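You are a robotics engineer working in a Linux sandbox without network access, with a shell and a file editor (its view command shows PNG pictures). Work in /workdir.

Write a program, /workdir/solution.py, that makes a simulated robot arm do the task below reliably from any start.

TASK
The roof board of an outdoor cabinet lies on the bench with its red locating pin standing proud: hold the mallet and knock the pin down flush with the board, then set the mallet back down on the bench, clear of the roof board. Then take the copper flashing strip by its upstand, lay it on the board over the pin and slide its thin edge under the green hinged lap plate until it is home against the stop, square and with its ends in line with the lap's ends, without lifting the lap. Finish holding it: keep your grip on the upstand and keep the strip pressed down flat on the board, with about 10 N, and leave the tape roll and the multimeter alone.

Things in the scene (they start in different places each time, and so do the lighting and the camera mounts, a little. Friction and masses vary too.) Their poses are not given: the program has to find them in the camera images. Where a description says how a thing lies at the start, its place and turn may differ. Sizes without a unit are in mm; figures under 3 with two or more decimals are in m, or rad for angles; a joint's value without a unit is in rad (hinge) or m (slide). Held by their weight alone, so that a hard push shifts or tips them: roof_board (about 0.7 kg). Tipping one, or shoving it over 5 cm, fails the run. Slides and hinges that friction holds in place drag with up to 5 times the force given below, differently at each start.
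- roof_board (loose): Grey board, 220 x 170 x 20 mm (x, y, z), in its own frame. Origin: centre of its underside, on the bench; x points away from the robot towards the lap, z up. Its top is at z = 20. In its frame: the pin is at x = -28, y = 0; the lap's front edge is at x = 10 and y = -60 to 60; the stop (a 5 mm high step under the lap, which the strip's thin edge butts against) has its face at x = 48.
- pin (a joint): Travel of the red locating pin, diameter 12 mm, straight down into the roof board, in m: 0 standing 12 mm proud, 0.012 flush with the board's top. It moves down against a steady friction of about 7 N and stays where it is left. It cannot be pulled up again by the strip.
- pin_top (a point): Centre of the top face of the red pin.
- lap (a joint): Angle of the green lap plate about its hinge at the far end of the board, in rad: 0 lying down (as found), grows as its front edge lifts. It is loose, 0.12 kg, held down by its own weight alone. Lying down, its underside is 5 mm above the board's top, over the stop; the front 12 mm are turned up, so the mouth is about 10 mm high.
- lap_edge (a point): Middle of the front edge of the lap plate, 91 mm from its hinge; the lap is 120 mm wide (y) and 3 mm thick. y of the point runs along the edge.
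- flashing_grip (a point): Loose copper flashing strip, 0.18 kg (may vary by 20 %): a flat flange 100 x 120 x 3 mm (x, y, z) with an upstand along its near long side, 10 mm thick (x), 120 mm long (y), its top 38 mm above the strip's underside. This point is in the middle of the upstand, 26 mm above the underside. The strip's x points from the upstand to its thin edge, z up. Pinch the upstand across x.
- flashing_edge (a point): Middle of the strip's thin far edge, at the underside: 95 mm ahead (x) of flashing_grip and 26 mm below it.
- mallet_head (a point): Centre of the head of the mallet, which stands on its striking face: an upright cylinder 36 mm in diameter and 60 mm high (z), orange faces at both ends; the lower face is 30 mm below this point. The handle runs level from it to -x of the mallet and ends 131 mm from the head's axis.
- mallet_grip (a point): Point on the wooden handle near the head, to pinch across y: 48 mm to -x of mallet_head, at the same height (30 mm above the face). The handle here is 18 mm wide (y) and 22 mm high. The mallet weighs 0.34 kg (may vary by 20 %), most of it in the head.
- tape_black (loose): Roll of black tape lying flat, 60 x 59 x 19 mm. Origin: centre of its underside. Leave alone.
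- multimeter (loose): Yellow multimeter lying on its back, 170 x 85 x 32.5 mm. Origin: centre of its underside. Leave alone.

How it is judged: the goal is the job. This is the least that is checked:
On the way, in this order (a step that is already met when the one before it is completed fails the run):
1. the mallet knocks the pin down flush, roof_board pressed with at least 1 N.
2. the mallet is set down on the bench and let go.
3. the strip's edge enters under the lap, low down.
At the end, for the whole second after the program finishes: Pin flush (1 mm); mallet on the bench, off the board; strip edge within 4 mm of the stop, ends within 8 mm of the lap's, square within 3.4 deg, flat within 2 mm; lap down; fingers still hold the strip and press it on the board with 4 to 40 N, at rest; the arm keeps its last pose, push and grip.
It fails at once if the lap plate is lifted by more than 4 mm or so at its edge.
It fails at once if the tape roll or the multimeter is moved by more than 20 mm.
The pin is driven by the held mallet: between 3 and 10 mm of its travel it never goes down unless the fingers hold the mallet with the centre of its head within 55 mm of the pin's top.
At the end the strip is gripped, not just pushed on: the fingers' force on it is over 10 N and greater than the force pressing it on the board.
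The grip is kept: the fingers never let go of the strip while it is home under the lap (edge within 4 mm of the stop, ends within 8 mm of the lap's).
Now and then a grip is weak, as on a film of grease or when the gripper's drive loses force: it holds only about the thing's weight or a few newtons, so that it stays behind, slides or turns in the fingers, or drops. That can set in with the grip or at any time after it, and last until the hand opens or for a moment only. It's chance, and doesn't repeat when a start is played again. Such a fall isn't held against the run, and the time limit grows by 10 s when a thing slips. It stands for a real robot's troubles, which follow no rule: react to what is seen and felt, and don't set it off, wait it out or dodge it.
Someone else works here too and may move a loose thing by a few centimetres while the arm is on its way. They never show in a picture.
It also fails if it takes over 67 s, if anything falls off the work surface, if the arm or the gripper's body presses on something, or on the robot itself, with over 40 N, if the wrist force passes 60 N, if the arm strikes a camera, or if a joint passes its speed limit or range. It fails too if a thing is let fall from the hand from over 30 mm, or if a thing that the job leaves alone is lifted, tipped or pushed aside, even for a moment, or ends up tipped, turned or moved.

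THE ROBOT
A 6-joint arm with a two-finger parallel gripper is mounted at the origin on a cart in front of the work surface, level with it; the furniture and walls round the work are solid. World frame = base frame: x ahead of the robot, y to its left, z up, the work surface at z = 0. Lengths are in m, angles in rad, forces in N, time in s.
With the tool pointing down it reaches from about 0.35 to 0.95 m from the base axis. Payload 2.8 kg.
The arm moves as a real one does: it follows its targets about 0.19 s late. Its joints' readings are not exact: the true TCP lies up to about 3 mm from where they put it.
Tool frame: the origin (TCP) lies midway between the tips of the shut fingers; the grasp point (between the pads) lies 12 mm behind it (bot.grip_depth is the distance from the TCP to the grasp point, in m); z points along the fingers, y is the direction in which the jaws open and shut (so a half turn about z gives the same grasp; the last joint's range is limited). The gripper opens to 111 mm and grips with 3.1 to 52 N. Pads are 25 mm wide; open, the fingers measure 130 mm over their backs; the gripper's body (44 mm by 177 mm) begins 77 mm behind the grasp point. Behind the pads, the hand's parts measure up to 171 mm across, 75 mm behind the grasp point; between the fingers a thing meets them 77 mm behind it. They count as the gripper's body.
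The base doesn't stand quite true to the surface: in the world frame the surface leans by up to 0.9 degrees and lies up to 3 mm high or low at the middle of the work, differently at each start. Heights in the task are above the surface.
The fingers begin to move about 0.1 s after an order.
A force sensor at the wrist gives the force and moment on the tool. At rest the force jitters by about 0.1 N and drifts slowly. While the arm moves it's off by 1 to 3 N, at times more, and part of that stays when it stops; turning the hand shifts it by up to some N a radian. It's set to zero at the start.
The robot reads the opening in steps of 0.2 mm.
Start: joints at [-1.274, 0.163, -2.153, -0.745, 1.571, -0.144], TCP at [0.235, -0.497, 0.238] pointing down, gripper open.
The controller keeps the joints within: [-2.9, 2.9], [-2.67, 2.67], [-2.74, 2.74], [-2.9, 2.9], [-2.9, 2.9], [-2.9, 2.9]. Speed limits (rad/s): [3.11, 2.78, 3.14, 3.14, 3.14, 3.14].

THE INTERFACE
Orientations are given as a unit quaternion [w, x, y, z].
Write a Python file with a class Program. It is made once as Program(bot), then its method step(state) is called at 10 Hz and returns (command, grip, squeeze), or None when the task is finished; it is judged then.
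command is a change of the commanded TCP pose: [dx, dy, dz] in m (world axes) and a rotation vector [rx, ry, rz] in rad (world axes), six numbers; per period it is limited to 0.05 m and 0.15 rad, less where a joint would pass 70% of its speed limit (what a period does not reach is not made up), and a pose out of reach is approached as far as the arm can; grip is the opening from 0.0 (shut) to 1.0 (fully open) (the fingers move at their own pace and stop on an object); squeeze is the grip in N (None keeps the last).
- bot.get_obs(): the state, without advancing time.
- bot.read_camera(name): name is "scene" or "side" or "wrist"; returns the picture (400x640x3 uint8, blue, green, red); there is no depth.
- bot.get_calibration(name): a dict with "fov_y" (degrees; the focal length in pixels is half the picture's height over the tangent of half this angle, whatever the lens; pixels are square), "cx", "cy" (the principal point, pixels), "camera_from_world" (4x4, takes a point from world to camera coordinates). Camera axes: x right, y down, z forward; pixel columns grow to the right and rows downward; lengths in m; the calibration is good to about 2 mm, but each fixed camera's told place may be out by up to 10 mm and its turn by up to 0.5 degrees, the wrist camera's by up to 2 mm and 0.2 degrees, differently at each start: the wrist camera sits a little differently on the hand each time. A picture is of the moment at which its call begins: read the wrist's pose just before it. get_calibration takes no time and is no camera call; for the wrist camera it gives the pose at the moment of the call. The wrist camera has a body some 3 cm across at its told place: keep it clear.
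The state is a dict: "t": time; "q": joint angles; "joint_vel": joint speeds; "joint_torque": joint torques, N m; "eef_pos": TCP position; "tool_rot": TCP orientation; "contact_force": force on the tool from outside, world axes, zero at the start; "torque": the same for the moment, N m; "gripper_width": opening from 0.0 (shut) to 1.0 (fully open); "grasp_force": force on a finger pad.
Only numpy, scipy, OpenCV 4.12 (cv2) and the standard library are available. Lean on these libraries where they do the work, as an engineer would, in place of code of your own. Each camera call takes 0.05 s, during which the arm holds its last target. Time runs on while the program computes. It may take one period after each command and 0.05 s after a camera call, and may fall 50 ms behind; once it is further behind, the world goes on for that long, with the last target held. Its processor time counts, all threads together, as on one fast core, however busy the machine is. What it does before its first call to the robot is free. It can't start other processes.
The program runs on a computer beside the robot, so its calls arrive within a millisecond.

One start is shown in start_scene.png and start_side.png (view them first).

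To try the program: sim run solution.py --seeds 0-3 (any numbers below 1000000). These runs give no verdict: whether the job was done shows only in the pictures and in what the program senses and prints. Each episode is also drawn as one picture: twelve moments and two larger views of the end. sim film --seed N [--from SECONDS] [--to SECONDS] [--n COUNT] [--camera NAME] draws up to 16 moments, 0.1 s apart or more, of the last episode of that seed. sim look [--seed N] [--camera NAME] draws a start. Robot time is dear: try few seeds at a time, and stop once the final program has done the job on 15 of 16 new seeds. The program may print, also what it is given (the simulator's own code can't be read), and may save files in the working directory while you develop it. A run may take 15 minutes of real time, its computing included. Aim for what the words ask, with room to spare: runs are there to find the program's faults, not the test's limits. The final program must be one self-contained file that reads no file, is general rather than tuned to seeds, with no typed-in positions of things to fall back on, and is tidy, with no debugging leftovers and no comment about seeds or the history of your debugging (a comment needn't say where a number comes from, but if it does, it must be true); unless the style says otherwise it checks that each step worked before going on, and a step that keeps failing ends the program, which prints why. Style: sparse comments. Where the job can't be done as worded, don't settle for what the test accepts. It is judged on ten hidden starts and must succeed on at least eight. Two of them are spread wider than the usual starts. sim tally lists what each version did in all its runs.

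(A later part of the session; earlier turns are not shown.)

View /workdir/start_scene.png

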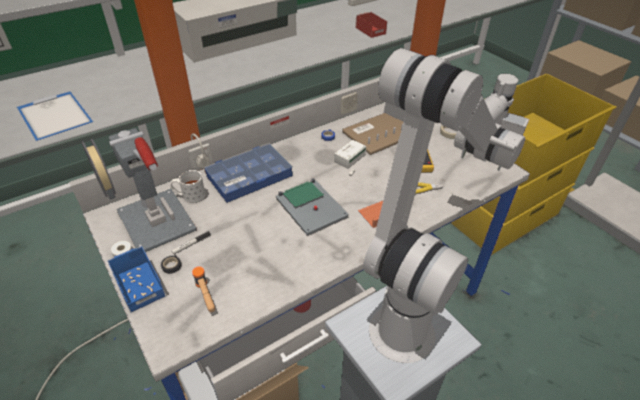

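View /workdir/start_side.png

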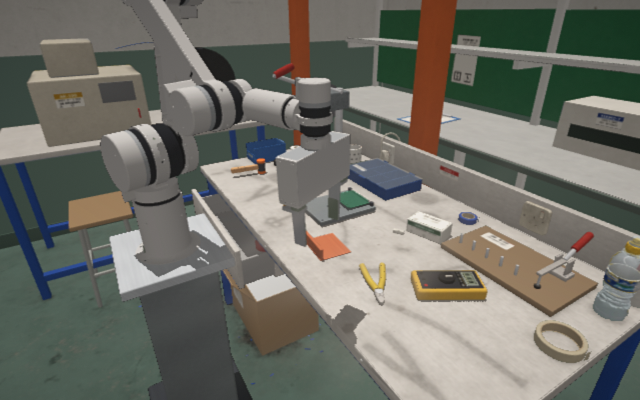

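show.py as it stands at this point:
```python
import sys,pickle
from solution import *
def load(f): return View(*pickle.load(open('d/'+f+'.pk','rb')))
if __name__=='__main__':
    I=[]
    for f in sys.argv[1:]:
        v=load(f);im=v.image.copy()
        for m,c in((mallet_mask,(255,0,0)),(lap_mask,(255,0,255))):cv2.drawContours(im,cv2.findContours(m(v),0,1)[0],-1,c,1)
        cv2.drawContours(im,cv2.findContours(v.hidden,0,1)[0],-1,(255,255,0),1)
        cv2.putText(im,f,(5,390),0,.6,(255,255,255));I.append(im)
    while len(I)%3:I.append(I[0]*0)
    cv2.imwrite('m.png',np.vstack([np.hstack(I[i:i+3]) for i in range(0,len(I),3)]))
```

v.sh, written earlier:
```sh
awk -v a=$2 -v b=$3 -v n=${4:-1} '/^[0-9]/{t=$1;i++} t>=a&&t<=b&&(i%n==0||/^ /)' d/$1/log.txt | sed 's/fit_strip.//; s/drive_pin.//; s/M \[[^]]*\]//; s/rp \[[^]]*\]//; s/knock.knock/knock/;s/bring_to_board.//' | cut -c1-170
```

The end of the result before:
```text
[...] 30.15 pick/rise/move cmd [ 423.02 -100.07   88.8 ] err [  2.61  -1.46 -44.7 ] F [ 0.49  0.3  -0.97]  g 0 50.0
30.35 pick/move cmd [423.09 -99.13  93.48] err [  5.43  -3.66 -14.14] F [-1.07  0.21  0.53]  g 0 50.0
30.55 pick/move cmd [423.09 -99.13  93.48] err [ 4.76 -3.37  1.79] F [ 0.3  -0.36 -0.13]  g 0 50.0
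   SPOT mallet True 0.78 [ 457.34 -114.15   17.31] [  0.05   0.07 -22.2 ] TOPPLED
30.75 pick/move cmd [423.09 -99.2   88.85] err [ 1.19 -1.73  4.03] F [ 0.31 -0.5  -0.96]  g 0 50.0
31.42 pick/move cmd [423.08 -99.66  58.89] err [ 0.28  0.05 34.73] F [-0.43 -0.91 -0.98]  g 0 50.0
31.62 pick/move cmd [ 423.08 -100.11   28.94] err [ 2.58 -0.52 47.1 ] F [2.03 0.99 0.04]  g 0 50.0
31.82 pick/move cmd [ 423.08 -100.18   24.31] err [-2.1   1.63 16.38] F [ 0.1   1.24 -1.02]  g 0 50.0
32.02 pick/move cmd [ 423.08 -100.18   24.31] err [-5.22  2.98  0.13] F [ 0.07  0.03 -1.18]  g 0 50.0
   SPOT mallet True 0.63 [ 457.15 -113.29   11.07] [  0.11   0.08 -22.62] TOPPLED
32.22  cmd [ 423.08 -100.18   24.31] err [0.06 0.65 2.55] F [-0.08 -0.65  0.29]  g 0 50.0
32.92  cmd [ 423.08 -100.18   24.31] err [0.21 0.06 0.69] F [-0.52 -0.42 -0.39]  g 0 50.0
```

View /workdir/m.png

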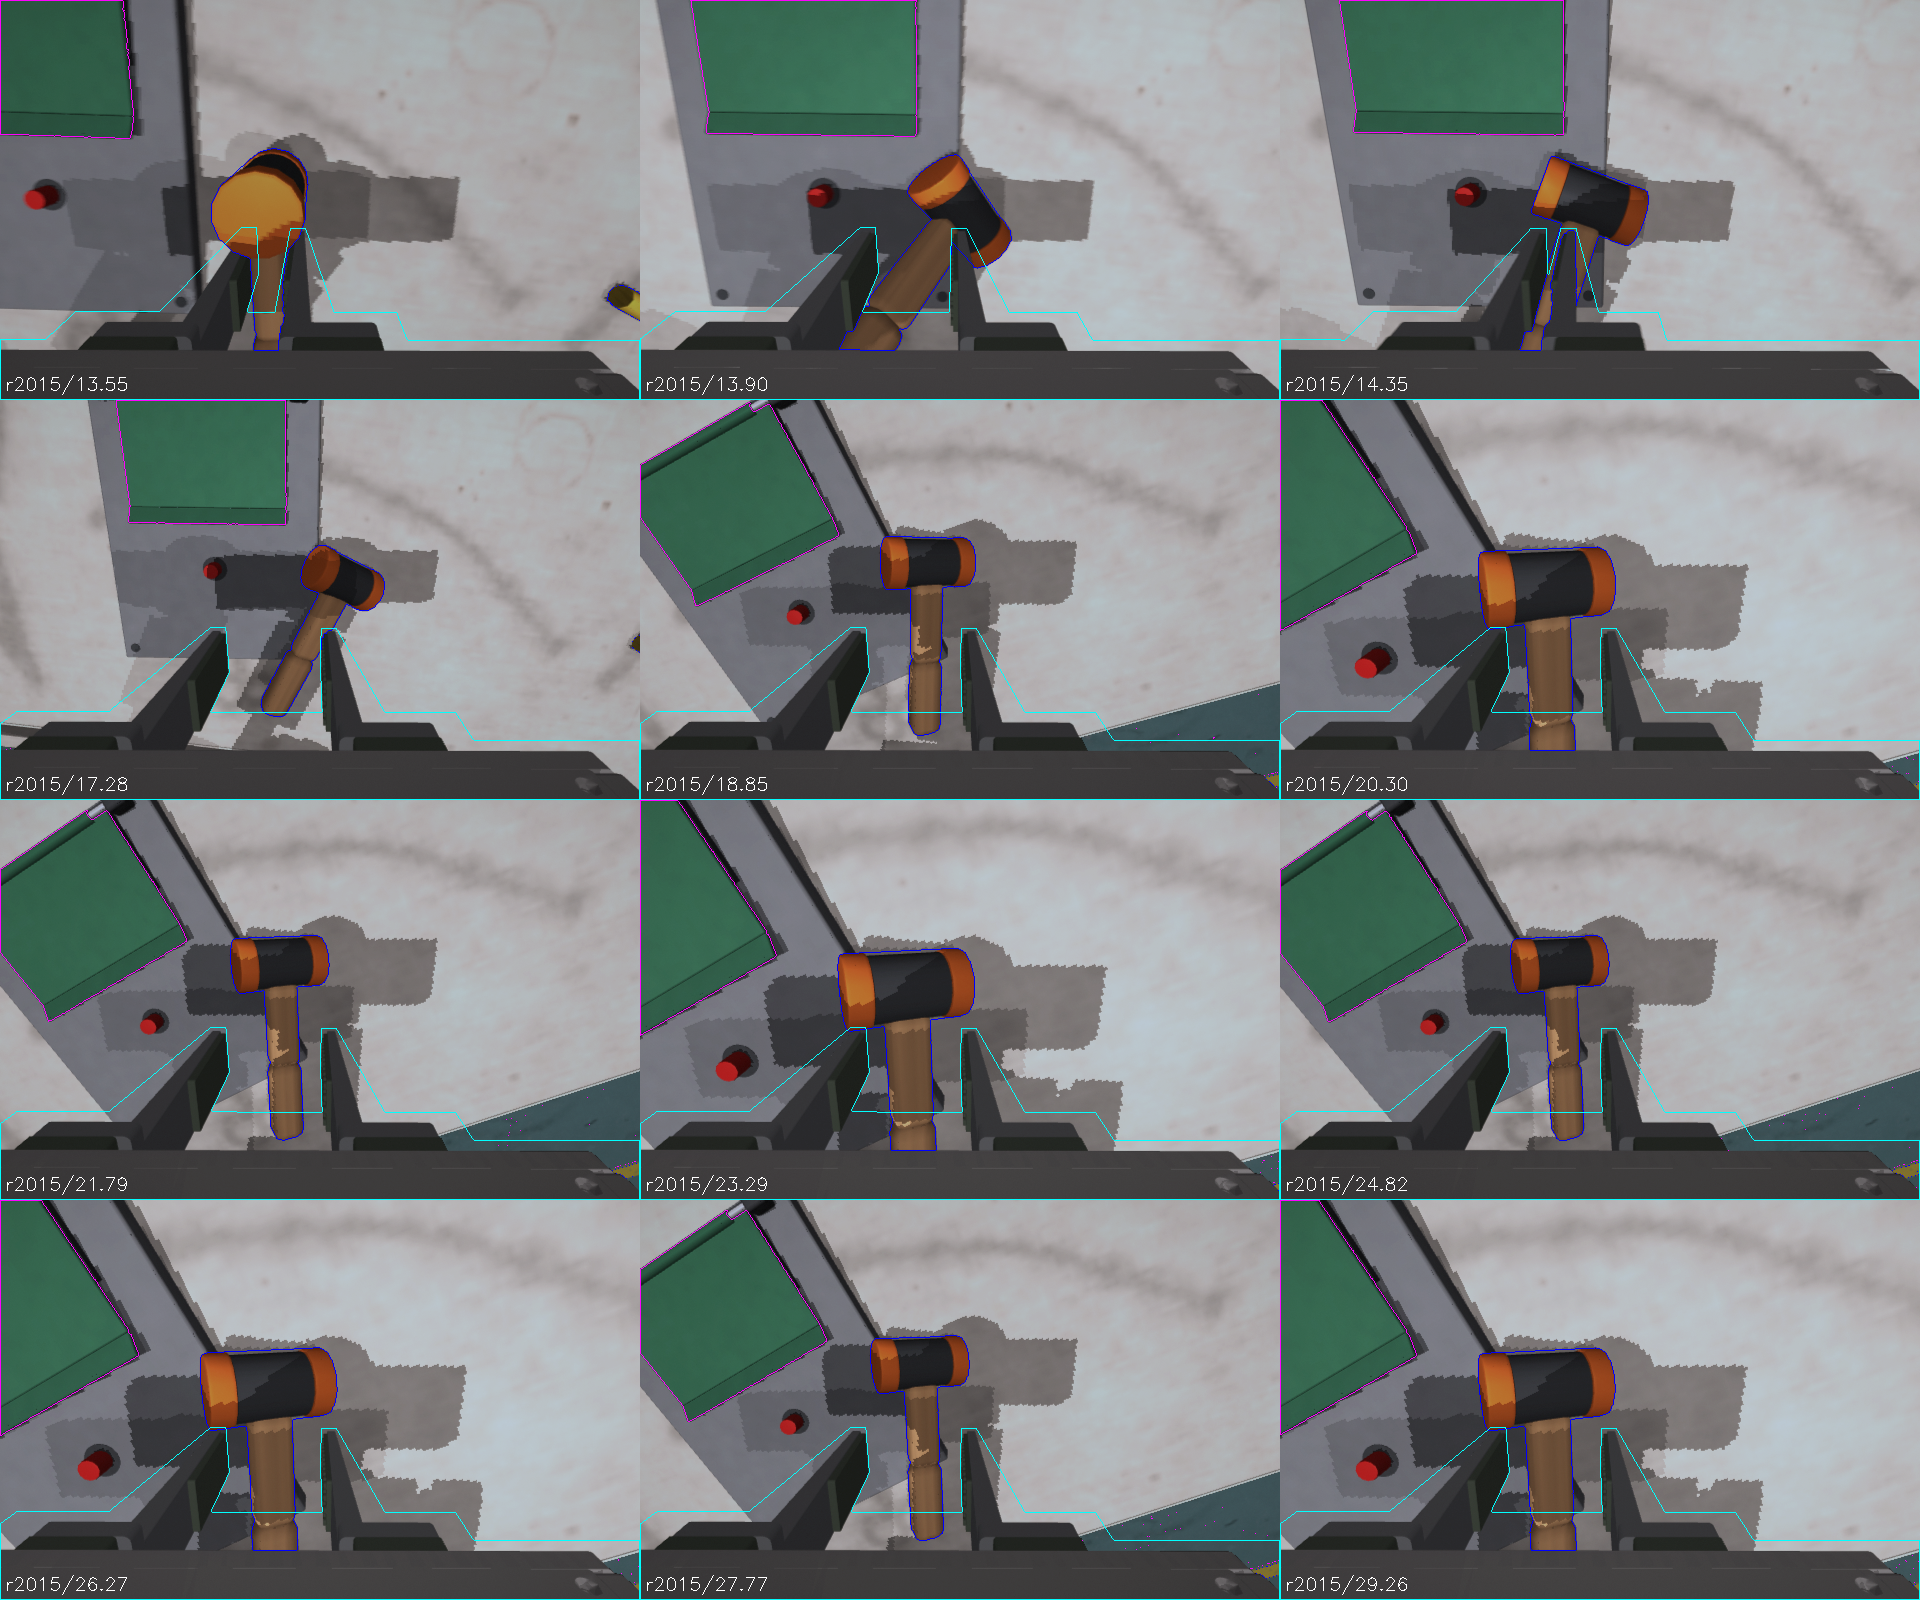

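```bash
cd /workdir; sh v.sh r4720 7.5 38 2 | cut -c1-150; python3 show.py $(ls d/r4720/*.pk | sed 's/^d.//;s/.pk//' | awk -F/ '$2>8 && $2<17' | head -6) $(ls d/r4720/*.pk | sed 's/^d.//;s/.pk//' | awk -F/ '($2>26.2 && $2<26.5)||($2>31.4&&$2<31.7)||($2>36.6&&$2<36.9)'|head -3)
```

View /workdir/m.png

```text
7.55 knock/carry cmd [ 533.91 -291.66   32.76] err [  8.25 -15.58  -2.11] F [-0.29 -0.81 -3.81]  g 52 17.7 proud 12.00
   HELD 0.96 [-0.01  0.01  0.03] [0.06 0.08 0.03] world [ 568.02 -285.71   13.46] [ 0.64  1.57 20.21]
7.75 knock/carry cmd [ 512.71 -251.18   54.97] err [ 22.09 -45.76 -25.01] F [ 0.25 -1.24 -4.34]  g 52 17.7 proud 12.00
8.00 knock/carry cmd [ 483.77 -195.88   59.3 ] err [ 34.15 -68.59 -15.27] F [ 1.27 -0.91 -4.45]  g 52 17.9 proud 12.00
   LOST 0.47 [ -0.58   5.05 -39.06] [  7.39   0.99 -14.77]
8.25 recover cmd [ 507.44 -243.39   53.17] err [-16.49  32.93   5.29] F [-2.29  5.1  -5.62]  g 52 19.2
8.45 recover cmd [ 507.44 -243.39   53.17] err [-2.89 15.05  5.9 ] F [-0.2  -0.26 -3.38]  g 52 19.2
8.76 recover/lower_slipped/touch_down cmd [ 507.44 -243.39   51.17] err [-1.29  4.36  3.68] F [-0.04  0.61  1.54]  g 52 19.2
8.96 recover/release cmd [ 507.44 -243.39   51.17] err [-0.76  2.55  2.82] F [-3.35  1.68 22.72]  g 53 18.1
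9.16 recover/release cmd [ 507.44 -243.39   51.17] err [-1.5   2.95  0.72] F [0.66 0.15 3.8 ]  g 0 37.6
9.36 pick/rise/move cmd [ 507.44 -243.39   65.89] err [ -1.58   2.99 -14.19] F [ 0.56 -0.11  3.31]  g 0 49.7
9.56 pick/rise/move cmd [ 507.44 -243.39   98.95] err [ -2.31   3.43 -43.3 ] F [ 0.76 -0.14  2.05]  g 0 50.0
9.76 pick/rise/move cmd [ 507.44 -243.39  125.47] err [ -2.08   3.27 -41.08] F [-0.16 -0.4   4.03]  g 0 50.0
9.96 pick/move cmd [ 507.13 -242.12  129.34] err [ -1.32   1.75 -13.76] F [-0.93  0.29  3.15]  g 0 50.0
10.16 pick/move cmd [ 506.81 -240.84  129.34] err [-1.13  0.5  -0.73] F [0.57 0.2  4.04]  g 0 50.0
10.36 pick/move cmd [ 506.81 -240.84  129.34] err [-2.59  1.11 -0.93] F [-0.13  0.44  3.27]  g 0 50.0
   SPOT mallet True 0.88 [ 553.37 -267.85   -0.81] [ -0.04  -0.06 104.06] TOPPLED
10.75 pick/move cmd [ 508.05 -242.24  128.27] err [-3.81  2.31  1.64] F [-0.21 -0.43  3.25]  g 0 50.0
10.95 pick/move cmd [ 511.64 -246.31  125.15] err [-5.2   6.46  6.14] F [-0.72 -0.06  3.46]  g 0 50.0
11.15 pick/move cmd [ 517.27 -252.68  120.27] err [-7.01 10.35 11.93] F [1.58 0.82 3.66]  g 0 50.0
11.35 pick/move cmd [ 524.43 -260.8   114.06] err [-9.08 15.08 13.2 ] F [0.14 1.01 3.39]  g 0 50.0
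11.55 pick/move cmd [ 532.5  -269.94  107.06] err [-9.83 19.37 14.1 ] F [0.42 0.72 4.45]  g 0 50.0
11.75 pick/move cmd [ 540.76 -279.29   99.9 ] err [-10.34  20.42  14.42] F [ 1.61 -0.36  3.9 ]  g 0 50.0
11.95 pick/move cmd [ 548.46 -288.02   93.22] err [-9.72 19.89 14.08] F [-0.23 -1.6   3.22]  g 0 50.0
12.15 pick/move cmd [ 554.94 -295.35   87.61] err [-7.85 18.05 13.2 ] F [0.27 0.4  4.19]  g 0 50.0
12.35 pick/move cmd [ 559.6  -300.63   83.57] err [-4.98 15.21 11.71] F [ 1.58 -1.63  4.61]  g 0 50.0
12.55 pick/move cmd [ 562.04 -303.39   81.45] err [-1.51 11.59  9.7 ] F [0.27 0.08 3.74]  g 0 50.0
12.75 pick/move cmd [ 562.35 -303.75   81.19] err [1.46 8.25 6.95] F [-0.82 -0.23  3.4 ]  g 0 50.0
12.95 pick/move cmd [ 562.35 -303.75   81.19] err [0.88 5.26 4.03] F [ 0.5  -0.13  3.61]  g 0 50.0
   SPOT mallet True 0.93 [ 555.17 -265.89    0.33] [ -0.01   0.03 103.64] TOPPLED
13.20 pick/move cmd [ 562.64 -303.39   67.28] err [-1.28  2.72 15.4 ] F [0.45 0.23 3.03]  g 0 50.0
13.40 pick/move cmd [ 563.29 -302.58   36.04] err [-2.53  1.96 38.48] F [ 0.27 -0.38  3.26]  g 0 50.0
13.60 pick/move cmd [ 563.81 -301.94   10.99] err [-3.26  1.47 36.82] F [0.14 1.57 2.56]  g 0 50.0
13.80 pick/move cmd [ 563.89 -301.85    7.33] err [-4.29  2.   10.58] F [ 1.07 -0.55  3.77]  g 0 50.0
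14.00 pick/move cmd [ 563.89 -301.85    7.33] err [-3.56  1.55  0.41] F [-0.32  0.28  2.34]  g 0 50.0
   SPOT mallet True 0.97 [ 555.39 -265.55    0.54] [  0.06  -0.02 103.67] TOPPLED
14.25 pick/move cmd [ 564.15 -301.5     7.54] err [-2.47  0.24  1.47] F [ 0.23 -0.2   3.33]  g 0 50.0
14.45 pick/move cmd [ 564.15 -301.5     7.54] err [-1.77  1.56  1.48] F [-0.13  0.72  3.07]  g 0 50.0
14.65 pick/close cmd [ 564.15 -301.5     7.54] err [-1.29  2.4   1.51] F [ 0.05 -0.16  3.45]  g 0 50.0
14.85 pick/close cmd [ 564.15 -301.5     7.54] err [-1.24  2.48  1.52] F [ 0.08 -0.14  3.51]  g 0 30.5
   HELD 0.95 [ 1.28 -0.74  0.3 ] [ 0.05 -3.91  0.16] world [ 555.84 -264.12    0.83] [  0.02  -3.93 103.82]
15.05 pick/move cmd [ 564.15 -301.5    11.04] err [-1.22  2.48 -2.04] F [-0.21  0.9  10.04]  g 52 21.7
15.30 pick/move cmd [ 564.15 -301.5    21.54] err [ -1.13   2.41 -12.6 ] F [-2.17  2.26 11.75]  g 52 21.7
15.50 pick/move cmd [ 564.15 -301.5    21.54] err [-0.66  2.09 -5.61] F [ 0.16 -0.63 -0.66]  g 52 21.7
   HELD 0.96 [-0.35  0.04 -0.15] [0.05 0.87 0.11] world [ 558.53 -266.37   15.95] [ -0.19  -2.76 103.94]
15.70 knock/carry cmd [ 564.15 -301.5    25.16] err [ 1.38  0.6  -0.7 ] F [ 0.18  0.4  -0.14]  g 52 21.7 proud 12.00
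15.95 knock/carry cmd [ 564.15 -301.5    36.02] err [ -1.59   2.73 -12.91] F [-0.15 -0.17 -1.09]  g 52 21.7 proud 12.00
   HELD 0.97 [-0.14  0.02  0.  ] [0.04 0.29 0.08] world [ 555.29 -264.17   19.14] [  0.22  -2.9  104.01]
16.20 knock/carry cmd [ 561.86 -298.09   37.95] err [ 1.74 -1.4  -1.24] F [ 0.5  -1.38  0.29]  g 52 21.7 proud 12.00
   HELD 0.97 [-0.15  0.03  0.01] [0.04 0.31 0.08] world [ 554.92 -262.25   29.53] [  0.15  -2.79 102.91]
16.40 knock/carry cmd [ 555.15 -288.08   43.42] err [ 6.15 -8.71 -5.58] F [ 1.01 -0.84 -0.3 ]  g 52 21.7 proud 12.00
16.65 knock/carry cmd [ 544.44 -272.09   51.57] err [ 10.09 -15.22 -11.19] F [ 2.15 -2.35 -0.05]  g 52 21.7 proud 12.00
   HELD 0.97 [0.12 0.01 0.03] [ 0.04 -0.58  0.07] world [ 547.83 -245.89   34.72] [ 0.71 -3.98 96.02]
16.90 knock/carry cmd [ 530.39 -251.13   52.14] err [ 13.51 -20.19  -3.38] F [1.03 0.71 1.38]  g 52 21.7 proud 12.00
   HELD 0.97 [0.12 0.03 0.05] [ 0.04 -0.51  0.08] world [ 538.56 -220.11   42.72] [ 0.91 -3.44 82.84]
17.10 knock/carry cmd [ 513.89 -226.53   52.34] err [ 18.92 -28.47  -1.24] F [-0.92 -0.8   1.98]  g 52 21.7 proud 12.00
17.35 knock/carry cmd [ 495.98 -199.81   52.56] err [ 20.57 -30.92  -1.14] F [-0.88  0.62 -1.58]  g 52 21.7 proud 12.00
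   HELD 0.96 [-0.15 -0.01  0.06] [0.05 0.22 0.11] world [ 524.43 -187.8    42.48] [ 1.21 -2.12 65.14]
17.60 knock/carry cmd [ 477.79 -172.67   52.78] err [ 19.16 -28.85  -1.17] F [ 0.12 -0.75 -0.22]  g 52 21.7 proud 12.00
   HELD 0.97 [0.18 0.05 0.08] [ 0.04 -0.35  0.09] world [ 507.29 -154.78   42.61] [ 1.21 -1.95 45.33]
17.80 knock/carry cmd [ 460.45 -146.8    52.97] err [ 21.19 -32.1   -1.21] F [ 0.96 -0.24 -0.51]  g 52 21.7 proud 12.00
18.05 knock/carry cmd [ 445.05 -123.84   53.13] err [ 18.31 -27.64  -0.84] F [ 1.07  0.65 -0.08]  g 52 21.7 proud 12.00
   HELD 0.96 [0.   0.12 0.  ] [ 0.05 -0.26  0.12] world [ 487.46 -125.91   42.57] [ 0.99 -1.19 26.32]
18.30 knock/carry cmd [ 432.57 -105.22   53.24] err [ 12.75 -19.86  -0.9 ] F [ 0.84 -0.32 -0.17]  g 52 21.7 proud 12.00
   HELD 0.96 [-0.16  0.05 -0.07] [0.05 0.11 0.12] world [ 468.3  -103.7    42.49] [ 0.56 -0.29 10.7 ]
18.50 knock/carry cmd [423.79 -92.12  53.31] err [ 10.2  -16.62  -0.79] F [-0.05  1.05  1.3 ]  g 52 21.7 proud 12.00
18.75 knock/carry cmd [419.25 -85.36  53.34] err [ 3.95 -7.99 -0.64] F [ 0.79  0.64 -0.36]  g 52 21.7 proud 12.00
   HELD 0.96 [-0.28  0.05 -0.06] [0.05 0.65 0.13] world [454.34 -89.87  42.47] [0.13 0.55 0.68]
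19.00 knock/carry cmd [418.68 -84.5   53.35] err [-1.7   0.6  -0.46] F [-0.57  0.24 -0.18]  g 52 21.7 proud 12.00
   HELD 0.96 [-0.24  0.02 -0.06] [0.05 0.45 0.13] world [451.41 -85.32  43.98] [ 0.03  0.02 -2.66]
19.20 knock/carry/settle cmd [418.68 -84.5   53.35] err [-1.74  2.34  0.63] F [ 0.13  0.53 -0.42]  g 52 21.7 proud 12.00
   HELD 0.96 [-0.32  0.05 -0.09] [0.05 0.66 0.13] world [451.58 -85.26  44.4 ] [ 0.02  0.12 -2.83]
   SPOT board True 0.98 [481.11 -88.07   2.81] [-0.    0.04 -3.19] 
19.50 knock/move cmd [418.66 -83.07  46.4 ] err [-1.09  1.04  8.42] F [ 0.21  1.02 -0.89]  g 52 21.7 proud 12.00
19.70 knock/move cmd [418.66 -83.07  46.4 ] err [0.71 1.29 7.02] F [0.64 0.86 1.09]  g 52 21.7 proud 12.00
19.90 knock/move/settle cmd [418.66 -83.07  46.4 ] err [-2.2   2.87  0.11] F [ 0.06  0.46 -0.68]  g 52 21.7 proud 12.00
20.10 knock/touch_down cmd [418.66 -83.07  45.4 ] err [-1.46  2.68  1.78] F [-0.14 -0.31 -0.43]  g 52 21.7 proud 12.00
20.30 knock/touch_down cmd [418.66 -83.07  44.4 ] err [-0.76  2.42  3.34] F [-0.14 -0.52 -0.29]  g 52 21.7 proud 12.00
20.50 knock/touch_down cmd [418.66 -83.07  43.4 ] err [-1.3   2.64  2.59] F [-0.62 -0.17 -0.23]  g 52 21.7 proud 12.00
20.70 knock/touch_down cmd [418.66 -83.07  42.4 ] err [-1.59  2.75  2.29] F [-0.59 -0.6  -0.44]  g 52 21.7 proud 12.00
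20.90 knock/touch_down cmd [418.66 -83.07  41.4 ] err [-1.66  2.76  2.31] F [-0.31 -0.46 -0.44]  g 52 21.7 proud 12.00
21.10 knock cmd [418.66 -83.07  43.91] err [-1.57  2.75 -1.02] F [-0.98 -0.63  4.25]  g 52 21.7 proud 12.00
21.30 knock cmd [418.66 -83.07  52.94] err [ -1.36   2.66 -10.12] F [-1.59  0.1   4.52]  g 52 21.7 proud 12.00
21.50 knock cmd [418.66 -83.07  37.94] err [-1.06  2.54 11.63] F [ 0.28  0.02 -0.06]  g 52 21.7 proud 12.00
21.70 knock cmd [418.66 -83.07  37.94] err [-1.42  2.7   5.08] F [-0.67  1.18 -0.03]  g 52 21.7 proud 12.00
21.90 knock cmd [418.66 -83.07  37.94] err [-2.27  2.99  0.73] F [ 0.58 -0.48 10.44]  g 52 21.7 proud 12.00
   HELD 0.97 [0.13 0.04 0.25] [ 0.05 -0.26  0.12] world [451.04 -83.48  29.37] [ 0.06 -0.76 -3.06]
22.15 knock cmd [418.66 -83.07  46.02] err [-2.24  3.02 -7.29] F [-0.36 -0.59  9.1 ]  g 52 21.7 proud 7.76
22.35 knock cmd [418.66 -83.07  33.94] err [-3.36  3.42  5.99] F [-1.71 -0.36 -1.56]  g 52 21.7 proud 7.76
22.55 knock cmd [418.66 -83.07  33.94] err [-0.52  2.32 11.3 ] F [-0.29  0.48  0.25]  g 52 21.7 proud 7.76
22.75 knock cmd [418.66 -83.07  33.94] err [-2.83  3.23  1.1 ] F [ 2.49 -1.11 10.82]  g 52 21.7 proud 7.76
   HELD 0.97 [0.14 0.05 0.22] [ 0.05 -0.32  0.11] world [450.34 -83.2   25.11] [ 0.09 -0.75 -3.07]
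22.95 knock cmd [418.66 -83.07  36.58] err [-2.93  3.27 -2.05] F [-0.17 -0.38  9.63]  g 52 21.7 proud 3.54
23.20 knock cmd [418.66 -83.07  44.48] err [-2.9   3.25 -9.84] F [-0.87 -0.28  5.16]  g 52 21.7 proud 3.54
23.40 knock cmd [418.66 -83.07  31.56] err [-2.16  2.97  9.41] F [-1.01 -0.35  0.29]  g 52 21.7 proud 3.54
23.60 knock cmd [418.66 -83.07  31.56] err [-2.3   3.01  4.41] F [ 0.16 -0.83  0.46]  g 52 21.7 proud 3.54
23.80 knock cmd [418.66 -83.07  31.56] err [-1.8   2.82  1.  ] F [-2.49  0.51 11.5 ]  g 52 21.7 proud 3.54
   HELD 0.97 [0.16 0.03 0.24] [ 0.05 -0.39  0.12] world [451.56 -83.67  23.26] [ 0.05 -0.94 -3.06]
24.05 knock cmd [418.66 -83.07  30.66] err [-1.69  2.8   1.97] F [-1.86  0.14  8.66]  g 52 21.7 proud 1.66
24.25 knock cmd [418.66 -83.07  29.76] err [-1.49  2.71  2.7 ] F [-3.07  0.22 11.93]  g 52 21.7 proud 1.66
   HELD 0.97 [0.19 0.04 0.37] [ 0.03 -0.55  0.08] world [452.1  -83.87  23.18] [-0.02 -1.24 -3.1 ]
24.50 knock cmd [418.66 -83.07  28.86] err [-0.89  2.47  3.16] F [-4.58  0.79 19.37]  g 52 21.7 proud 1.66
24.70 knock cmd [418.66 -83.07  27.96] err [-0.09  2.37  3.82] F [-3.    2.29 21.61]  g 52 21.7 proud 1.66
   HELD 0.98 [-0.07 -0.08  0.56] [0.01 0.23 0.05] world [453.18 -84.31  22.82] [-0.08 -0.71 -3.12]
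24.95 inspect_pin/inspect_pin/carry cmd [418.66 -83.07  31.3 ] err [ 0.12  2.29 -0.11] F [-5.34  1.66 27.33]  g 52 21.7
25.15 inspect_pin/inspect_pin/carry cmd [418.66 -83.07  49.61] err [  0.17   2.25 -18.35] F [-0.31  0.91 18.87]  g 52 21.7
   HELD 0.97 [-0.25 -0.15  0.42] [-0.01  0.86  0.  ] world [451.07 -83.61  23.34] [ 0.09  0.46 -3.18]
25.40 inspect_pin/inspect_pin/carry cmd [418.44 -87.08  53.42] err [ 0.67  6.18 -8.68] F [ 0.01 -0.66 -0.58]  g 52 21.7
   HELD 0.97 [-0.22 -0.12  0.4 ] [-0.01  0.79  0.  ] world [454.76 -85.01  45.35] [-0.08 -0.15 -3.03]
25.60 inspect_pin/inspect_pin/carry cmd [ 417.03 -113.03   53.55] err [ 3.39 31.48  0.72] F [ 0.02 -0.   -0.42]  g 52 21.7
25.85 inspect_pin/inspect_pin/carry cmd [ 415.63 -138.97   53.68] err [-2.22 41.31 -1.44] F [ 0.27  0.   -0.97]  g 52 21.7
   HELD 0.97 [-0.   -0.18  0.47] [-0.02  0.43 -0.05] world [ 447.82 -115.65   43.48] [ 0.17  0.42 -3.1 ]
26.10 inspect_pin/inspect_pin/carry cmd [ 415.41 -142.98   53.7 ] err [-1.47 12.22  0.63] F [-0.94 -1.94 -0.76]  g 52 21.7
   HELD 0.97 [-0.25 -0.28  0.74] [0.   1.16 0.01] world [ 447.89 -142.73   45.41] [ 0.03  1.09 -3.25]
26.30 inspect_pin/inspect_pin/carry/settle cmd [ 415.41 -142.98   53.7 ] err [-1.67  4.    0.82] F [-0.36 -0.6  -0.72]  g 52 21.7
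26.60 knock/carry cmd [ 416.22 -128.     53.62] err [ -2.25 -11.92   0.95] F [-0.15 -0.45 -0.7 ]  g 52 21.7 proud 1.27
   HELD 0.97 [-0.22 -0.25  0.7 ] [-0.    1.04  0.01] world [ 449.54 -139.82   45.65] [-0.06  0.93 -3.59]
26.80 knock/carry cmd [417.85 -98.05  53.47] err [ -2.48 -37.83   1.3 ] F [ 0.11 -1.69 -0.49]  g 52 21.7 proud 1.27
27.05 knock/carry cmd [418.66 -83.07  53.4 ] err [ -0.91 -23.9    3.52] F [ 0.86  0.27 -0.5 ]  g 52 21.7 proud 1.27
   HELD 0.97 [-0.22 -0.17  0.47] [-0.    0.86  0.01] world [452.47 -98.16  47.65] [-0.18  0.13 -3.16]
27.30 knock/carry cmd [418.66 -83.07  53.4 ] err [-1.   -0.2   1.55] F [-0.22 -0.17  0.02]  g 52 21.7 proud 1.27
   HELD 0.97 [-0.25 -0.15  0.41] [-0.    0.88  0.01] world [451.68 -84.48  45.42] [-0.04  0.28 -3.16]
   SPOT board True 0.98 [481.08 -88.13   2.95] [ 0.    0.05 -3.1 ] 
27.50 knock/move cmd [418.67 -83.07  50.56] err [-1.24  2.17  3.98] F [-0.14 -0.46 -0.84]  g 52 21.7 proud 1.27
27.75 knock/move cmd [418.74 -83.07  36.85] err [-0.56  2.12 17.23] F [-0.88 -0.73 -0.33]  g 52 21.7 proud 1.27
27.95 knock/move cmd [418.76 -83.07  34.01] err [-0.76  2.76  9.54] F [ 0.12 -1.31 -0.59]  g 52 21.7 proud 1.27
28.15 knock/move cmd [418.76 -83.07  34.01] err [-2.62  3.94 -0.08] F [-0.65 -0.38 -0.54]  g 52 21.7 proud 1.27
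28.35 knock cmd [418.76 -83.07  37.01] err [-1.25  3.46 -1.99] F [0. 0. 0.]  g 52 21.7 proud 1.27
28.55 knock cmd [418.76 -83.07  28.94] err [-0.84  3.3   6.69] F [-0.64  0.1  -1.07]  g 52 21.7 proud 1.27
28.75 knock cmd [418.76 -83.07  28.94] err [-1.04  3.37  8.19] F [-0.06  0.29 -0.7 ]  g 52 21.7 proud 1.27
28.95 knock cmd [418.76 -83.07  28.94] err [-2.18  3.85  2.1 ] F [-5.23  1.91 20.21]  g 52 21.7 proud 1.27
   HELD 0.97 [0.08 0.02 0.34] [-0.02 -0.78 -0.05] world [451.34 -82.81  22.8 ] [-0.06 -1.46 -3.04]
29.15 knock cmd [418.76 -83.07  28.49] err [-1.89  3.73  2.51] F [-5.08  1.13 19.26]  g 52 21.7 proud 1.27
29.40 knock cmd [418.76 -83.07  27.59] err [-1.82  3.69  3.45] F [-4.43  1.45 16.74]  g 52 21.7 proud 1.27
   HELD 0.97 [0.33 0.01 0.5 ] [-0.01 -0.98  0.01] world [452.02 -83.    22.82] [-0.09 -1.79 -2.98]
29.60 knock cmd [418.76 -83.07  26.69] err [-1.48  3.57  4.09] F [-5.68  1.31 25.4 ]  g 52 21.7 proud 1.27
29.85 knock cmd [418.76 -83.07  25.79] err [-1.15  3.44  4.64] F [-7.18  1.3  32.56]  g 52 21.7 proud 1.27
   HELD 0.97 [0.37 0.   0.74] [-0.01 -1.06  0.04] world [452.88 -83.32  22.78] [-0.17 -2.12 -2.95]
30.05 inspect_pin/inspect_pin/carry cmd [418.76 -83.07  29.33] err [-0.69  3.27  1.01] F [-11.38   3.68  45.58]  g 52 21.7
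30.30 inspect_pin/inspect_pin/carry cmd [418.76 -83.07  48.61] err [ -0.37   3.16 -18.14] F [ 0.3  -1.77 27.21]  g 52 21.7
   HELD 0.97 [ 0.1  -0.03  0.16] [-0.01 -0.06  0.  ] world [450.6  -82.45  23.09] [ 0.06 -0.51 -2.99]
30.55 inspect_pin/inspect_pin/carry cmd [418.55 -87.08  52.62] err [-0.15  7.26 -8.8 ] F [-0.41 -1.52  1.03]  g 52 21.7
   HELD 0.97 [0.06 0.   0.07] [-0.01 -0.16  0.  ] world [452.8  -85.57  44.38] [-0.03 -0.91 -2.94]
30.75 inspect_pin/inspect_pin/carry cmd [ 417.17 -113.03   52.75] err [ 1.16 30.92  0.06] F [-0.11  0.38 -0.39]  g 52 21.7
31.00 inspect_pin/inspect_pin/carry cmd [ 415.8  -138.97   52.88] err [-3.23 39.75 -1.63] F [-0.2   0.27 -1.55]  g 52 21.7
   HELD 0.97 [ 0.27 -0.05  0.22] [-0.01 -0.34 -0.04] world [ 448.15 -116.65   43.5 ] [ 0.19 -0.39 -3.11]
31.25 inspect_pin/inspect_pin/carry cmd [ 415.59 -142.98   52.9 ] err [-1.49 11.97  0.7 ] F [-0.8  -0.3  -0.72]  g 52 21.7
   HELD 0.97 [ 0.05 -0.11  0.33] [-0.    0.1   0.01] world [ 448.29 -142.71   45.21] [ 0.02  0.02 -3.16]
31.45 inspect_pin/inspect_pin/carry/settle cmd [ 415.59 -142.98   52.9 ] err [-1.64  3.97  0.88] F [-0.5   0.03  0.07]  g 52 21.7
31.75 knock/carry cmd [ 416.38 -128.01   52.83] err [ -2.26 -11.92   0.94] F [-0.91 -0.02 -0.33]  g 52 21.7 proud 1.13
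   HELD 0.97 [ 0.06 -0.09  0.4 ] [0.   0.2  0.01] world [ 449.94 -139.76   45.58] [-0.04  0.07 -3.5 ]
31.95 knock/carry cmd [417.97 -98.05  52.68] err [ -2.36 -37.81   1.37] F [-1.75 -1.31 -0.62]  g 52 21.7 proud 1.13
32.20 knock/carry cmd [418.76 -83.07  52.6 ] err [ -0.81 -24.17   3.76] F [-1.69  0.01  0.49]  g 52 21.7 proud 1.13
   HELD 0.97 [0.09 0.   0.09] [-0.01 -0.12 -0.  ] world [452.47 -98.07  46.88] [-0.17 -0.78 -3.08]
32.45 knock/carry cmd [418.76 -83.07  52.6 ] err [-1.27 -0.13  1.14] F [-0.44  0.66  0.53]  g 52 21.7 proud 1.13
   HELD 0.97 [ 0.08 -0.01  0.07] [-0.01 -0.16  0.  ] world [451.99 -84.47  45.2 ] [-0.05 -0.76 -3.08]
   SPOT board True 0.98 [481.07 -88.15   2.95] [-0.    0.05 -3.1 ] 
32.65 knock/move cmd [418.75 -83.07  49.84] err [-1.21  2.17  3.88] F [-0.43  0.27 -0.17]  g 52 21.7 proud 1.13
32.90 knock/move cmd [418.7  -83.08  36.52] err [-0.83  2.24 16.51] F [-0.23  0.52  0.11]  g 52 21.7 proud 1.13
33.10 knock/move cmd [418.69 -83.08  33.76] err [-2.87  3.27  8.27] F [ 0.06 -0.22  0.39]  g 52 21.7 proud 1.13
33.30 knock/move cmd [418.69 -83.08  33.76] err [-5.68  4.44 -1.06] F [-1.31  0.07  0.22]  g 52 21.7 proud 1.13
33.50 knock cmd [418.69 -83.08  39.76] err [-2.49  3.24 -5.73] F [0.15 0.5  0.27]  g 52 21.7 proud 1.13
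33.70 knock cmd [418.69 -83.08  28.83] err [1.18 1.8  8.56] F [-0.67  0.27 -0.21]  g 52 21.7 proud 1.13
33.90 knock cmd [418.69 -83.08  28.83] err [3.37 0.92 5.04] F [1.27 0.34 0.88]  g 52 21.7 proud 1.13
34.10 knock cmd [418.69 -83.08  28.83] err [3.3  0.97 2.04] F [-2.41  1.12 13.68]  g 52 21.7 proud 1.13
   HELD 0.97 [0.17 0.03 0.28] [-0.02 -0.59  0.  ] world [456.73 -85.56  22.8 ] [-0.12 -1.55 -2.88]
34.35 knock cmd [418.69 -83.08  27.93] err [3.4  0.96 3.01] F [-1.93  1.44 11.27]  g 52 21.7 proud 1.13
34.55 knock cmd [418.69 -83.08  27.03] err [3.56 0.89 3.76] F [-2.52  1.34 14.28]  g 52 21.7 proud 1.13
   HELD 0.97 [0.19 0.01 0.47] [-0.01 -0.55  0.  ] world [457.16 -85.74  22.79] [-0.15 -1.64 -2.87]
34.80 knock cmd [418.69 -83.08  26.13] err [4.05 0.69 4.4 ] F [-5.67  2.13 25.21]  g 52 21.7 proud 1.13
35.00 knock cmd [418.69 -83.08  25.23] err [4.59 0.5  5.28] F [-8.56  3.21 34.22]  g 52 21.7 proud 1.13
   HELD 0.97 [0.09 0.02 0.36] [-0.01 -0.28  0.02] world [458.62 -86.34  22.75] [-0.26 -1.72 -2.85]
35.25 inspect_pin/inspect_pin/carry cmd [418.69 -83.08  28.86] err [5.68 0.04 1.57] F [-12.05   3.98  48.46]  g 52 21.7
35.45 inspect_pin/inspect_pin/carry cmd [418.69 -83.08  48.55] err [  5.78  -0.   -17.98] F [ 1.09  0.07 26.  ]  g 52 21.7
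   HELD 0.97 [ 0.01  0.03 -0.  ] [-0.01 -0.01  0.  ] world [456.64 -85.6   23.08] [-0.06 -0.84 -2.88]
35.70 inspect_pin/inspect_pin/carry cmd [418.48 -87.09  52.65] err [ 6.34  3.84 -8.1 ] F [ 0.38  0.27 -0.46]  g 52 21.7
   HELD 0.97 [ 0.04 -0.02  0.06] [-0.01 -0.    0.  ] world [458.2  -89.96  45.35] [-0.22 -1.14 -2.94]
35.90 inspect_pin/inspect_pin/carry cmd [ 417.11 -113.04   52.78] err [ 6.54 26.61  0.79] F [0.53 1.35 0.33]  g 52 21.7
36.15 inspect_pin/inspect_pin/carry cmd [ 415.74 -138.98   52.91] err [ 0.4  35.57 -1.43] F [-1.2   0.84 -0.32]  g 52 21.7
   HELD 0.97 [-0.   -0.    0.05] [-0.01  0.02  0.  ] world [ 450.81 -120.46   43.35] [-0.   -0.14 -3.07]
36.40 inspect_pin/inspect_pin/carry cmd [ 415.52 -143.     52.93] err [1.81 8.21 0.76] F [ 0.27 -0.79 -1.23]  g 52 21.7
   HELD 0.97 [ 0.02 -0.08  0.3 ] [-0.01  0.23 -0.  ] world [ 451.67 -146.42   45.36] [-0.12 -0.03 -3.17]
36.60 inspect_pin/inspect_pin/carry/settle cmd [ 415.52 -143.     52.93] err [1.75 0.28 0.95] F [-0.11  0.18 -0.68]  g 52 21.7
36.90 put_mallet_back/carry cmd [ 425.73 -156.07   52.93] err [-8.06 12.37  0.96] F [ 0.28  0.36 -0.52]  g 52 21.7
   HELD 0.97 [-0.  -0.1  0.3] [-0.01  0.22 -0.01] world [ 458.17 -154.19   45.14] [-0.1  -0.   -1.77]
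37.10 put_mallet_back/carry cmd [ 453.11 -191.12   52.93] err [-29.37  39.8    0.76] F [-1.5   0.4   0.83]  g 52 21.7
37.35 put_mallet_back/carry cmd [ 488.97 -237.04   52.93] err [-41.88  56.63   2.99] F [-0.06  0.99 -0.69]  g 52 21.7
   HELD 0.96 [-0.19 -0.12  0.29] [-0.01  0.2  -0.05] world [ 497.42 -198.36   50.36] [-0.47 -0.52  5.16]
37.60 put_mallet_back/carry cmd [ 521.92 -279.24   40.13] err [-35.94  49.85  19.36] F [ 0.57  1.35 -0.32]  g 52 21.7
   HELD 0.96 [-0.21 -0.14  0.3 ] [-0.01  0.19 -0.05] world [ 549.18 -259.7    47.54] [-0.82 -0.67 14.75]
37.80 put_mallet_back/carry cmd [ 541.51 -304.32   25.93] err [-26.09  37.73  29.75] F [ 2.02 -2.32  1.81]  g 52 21.7
```

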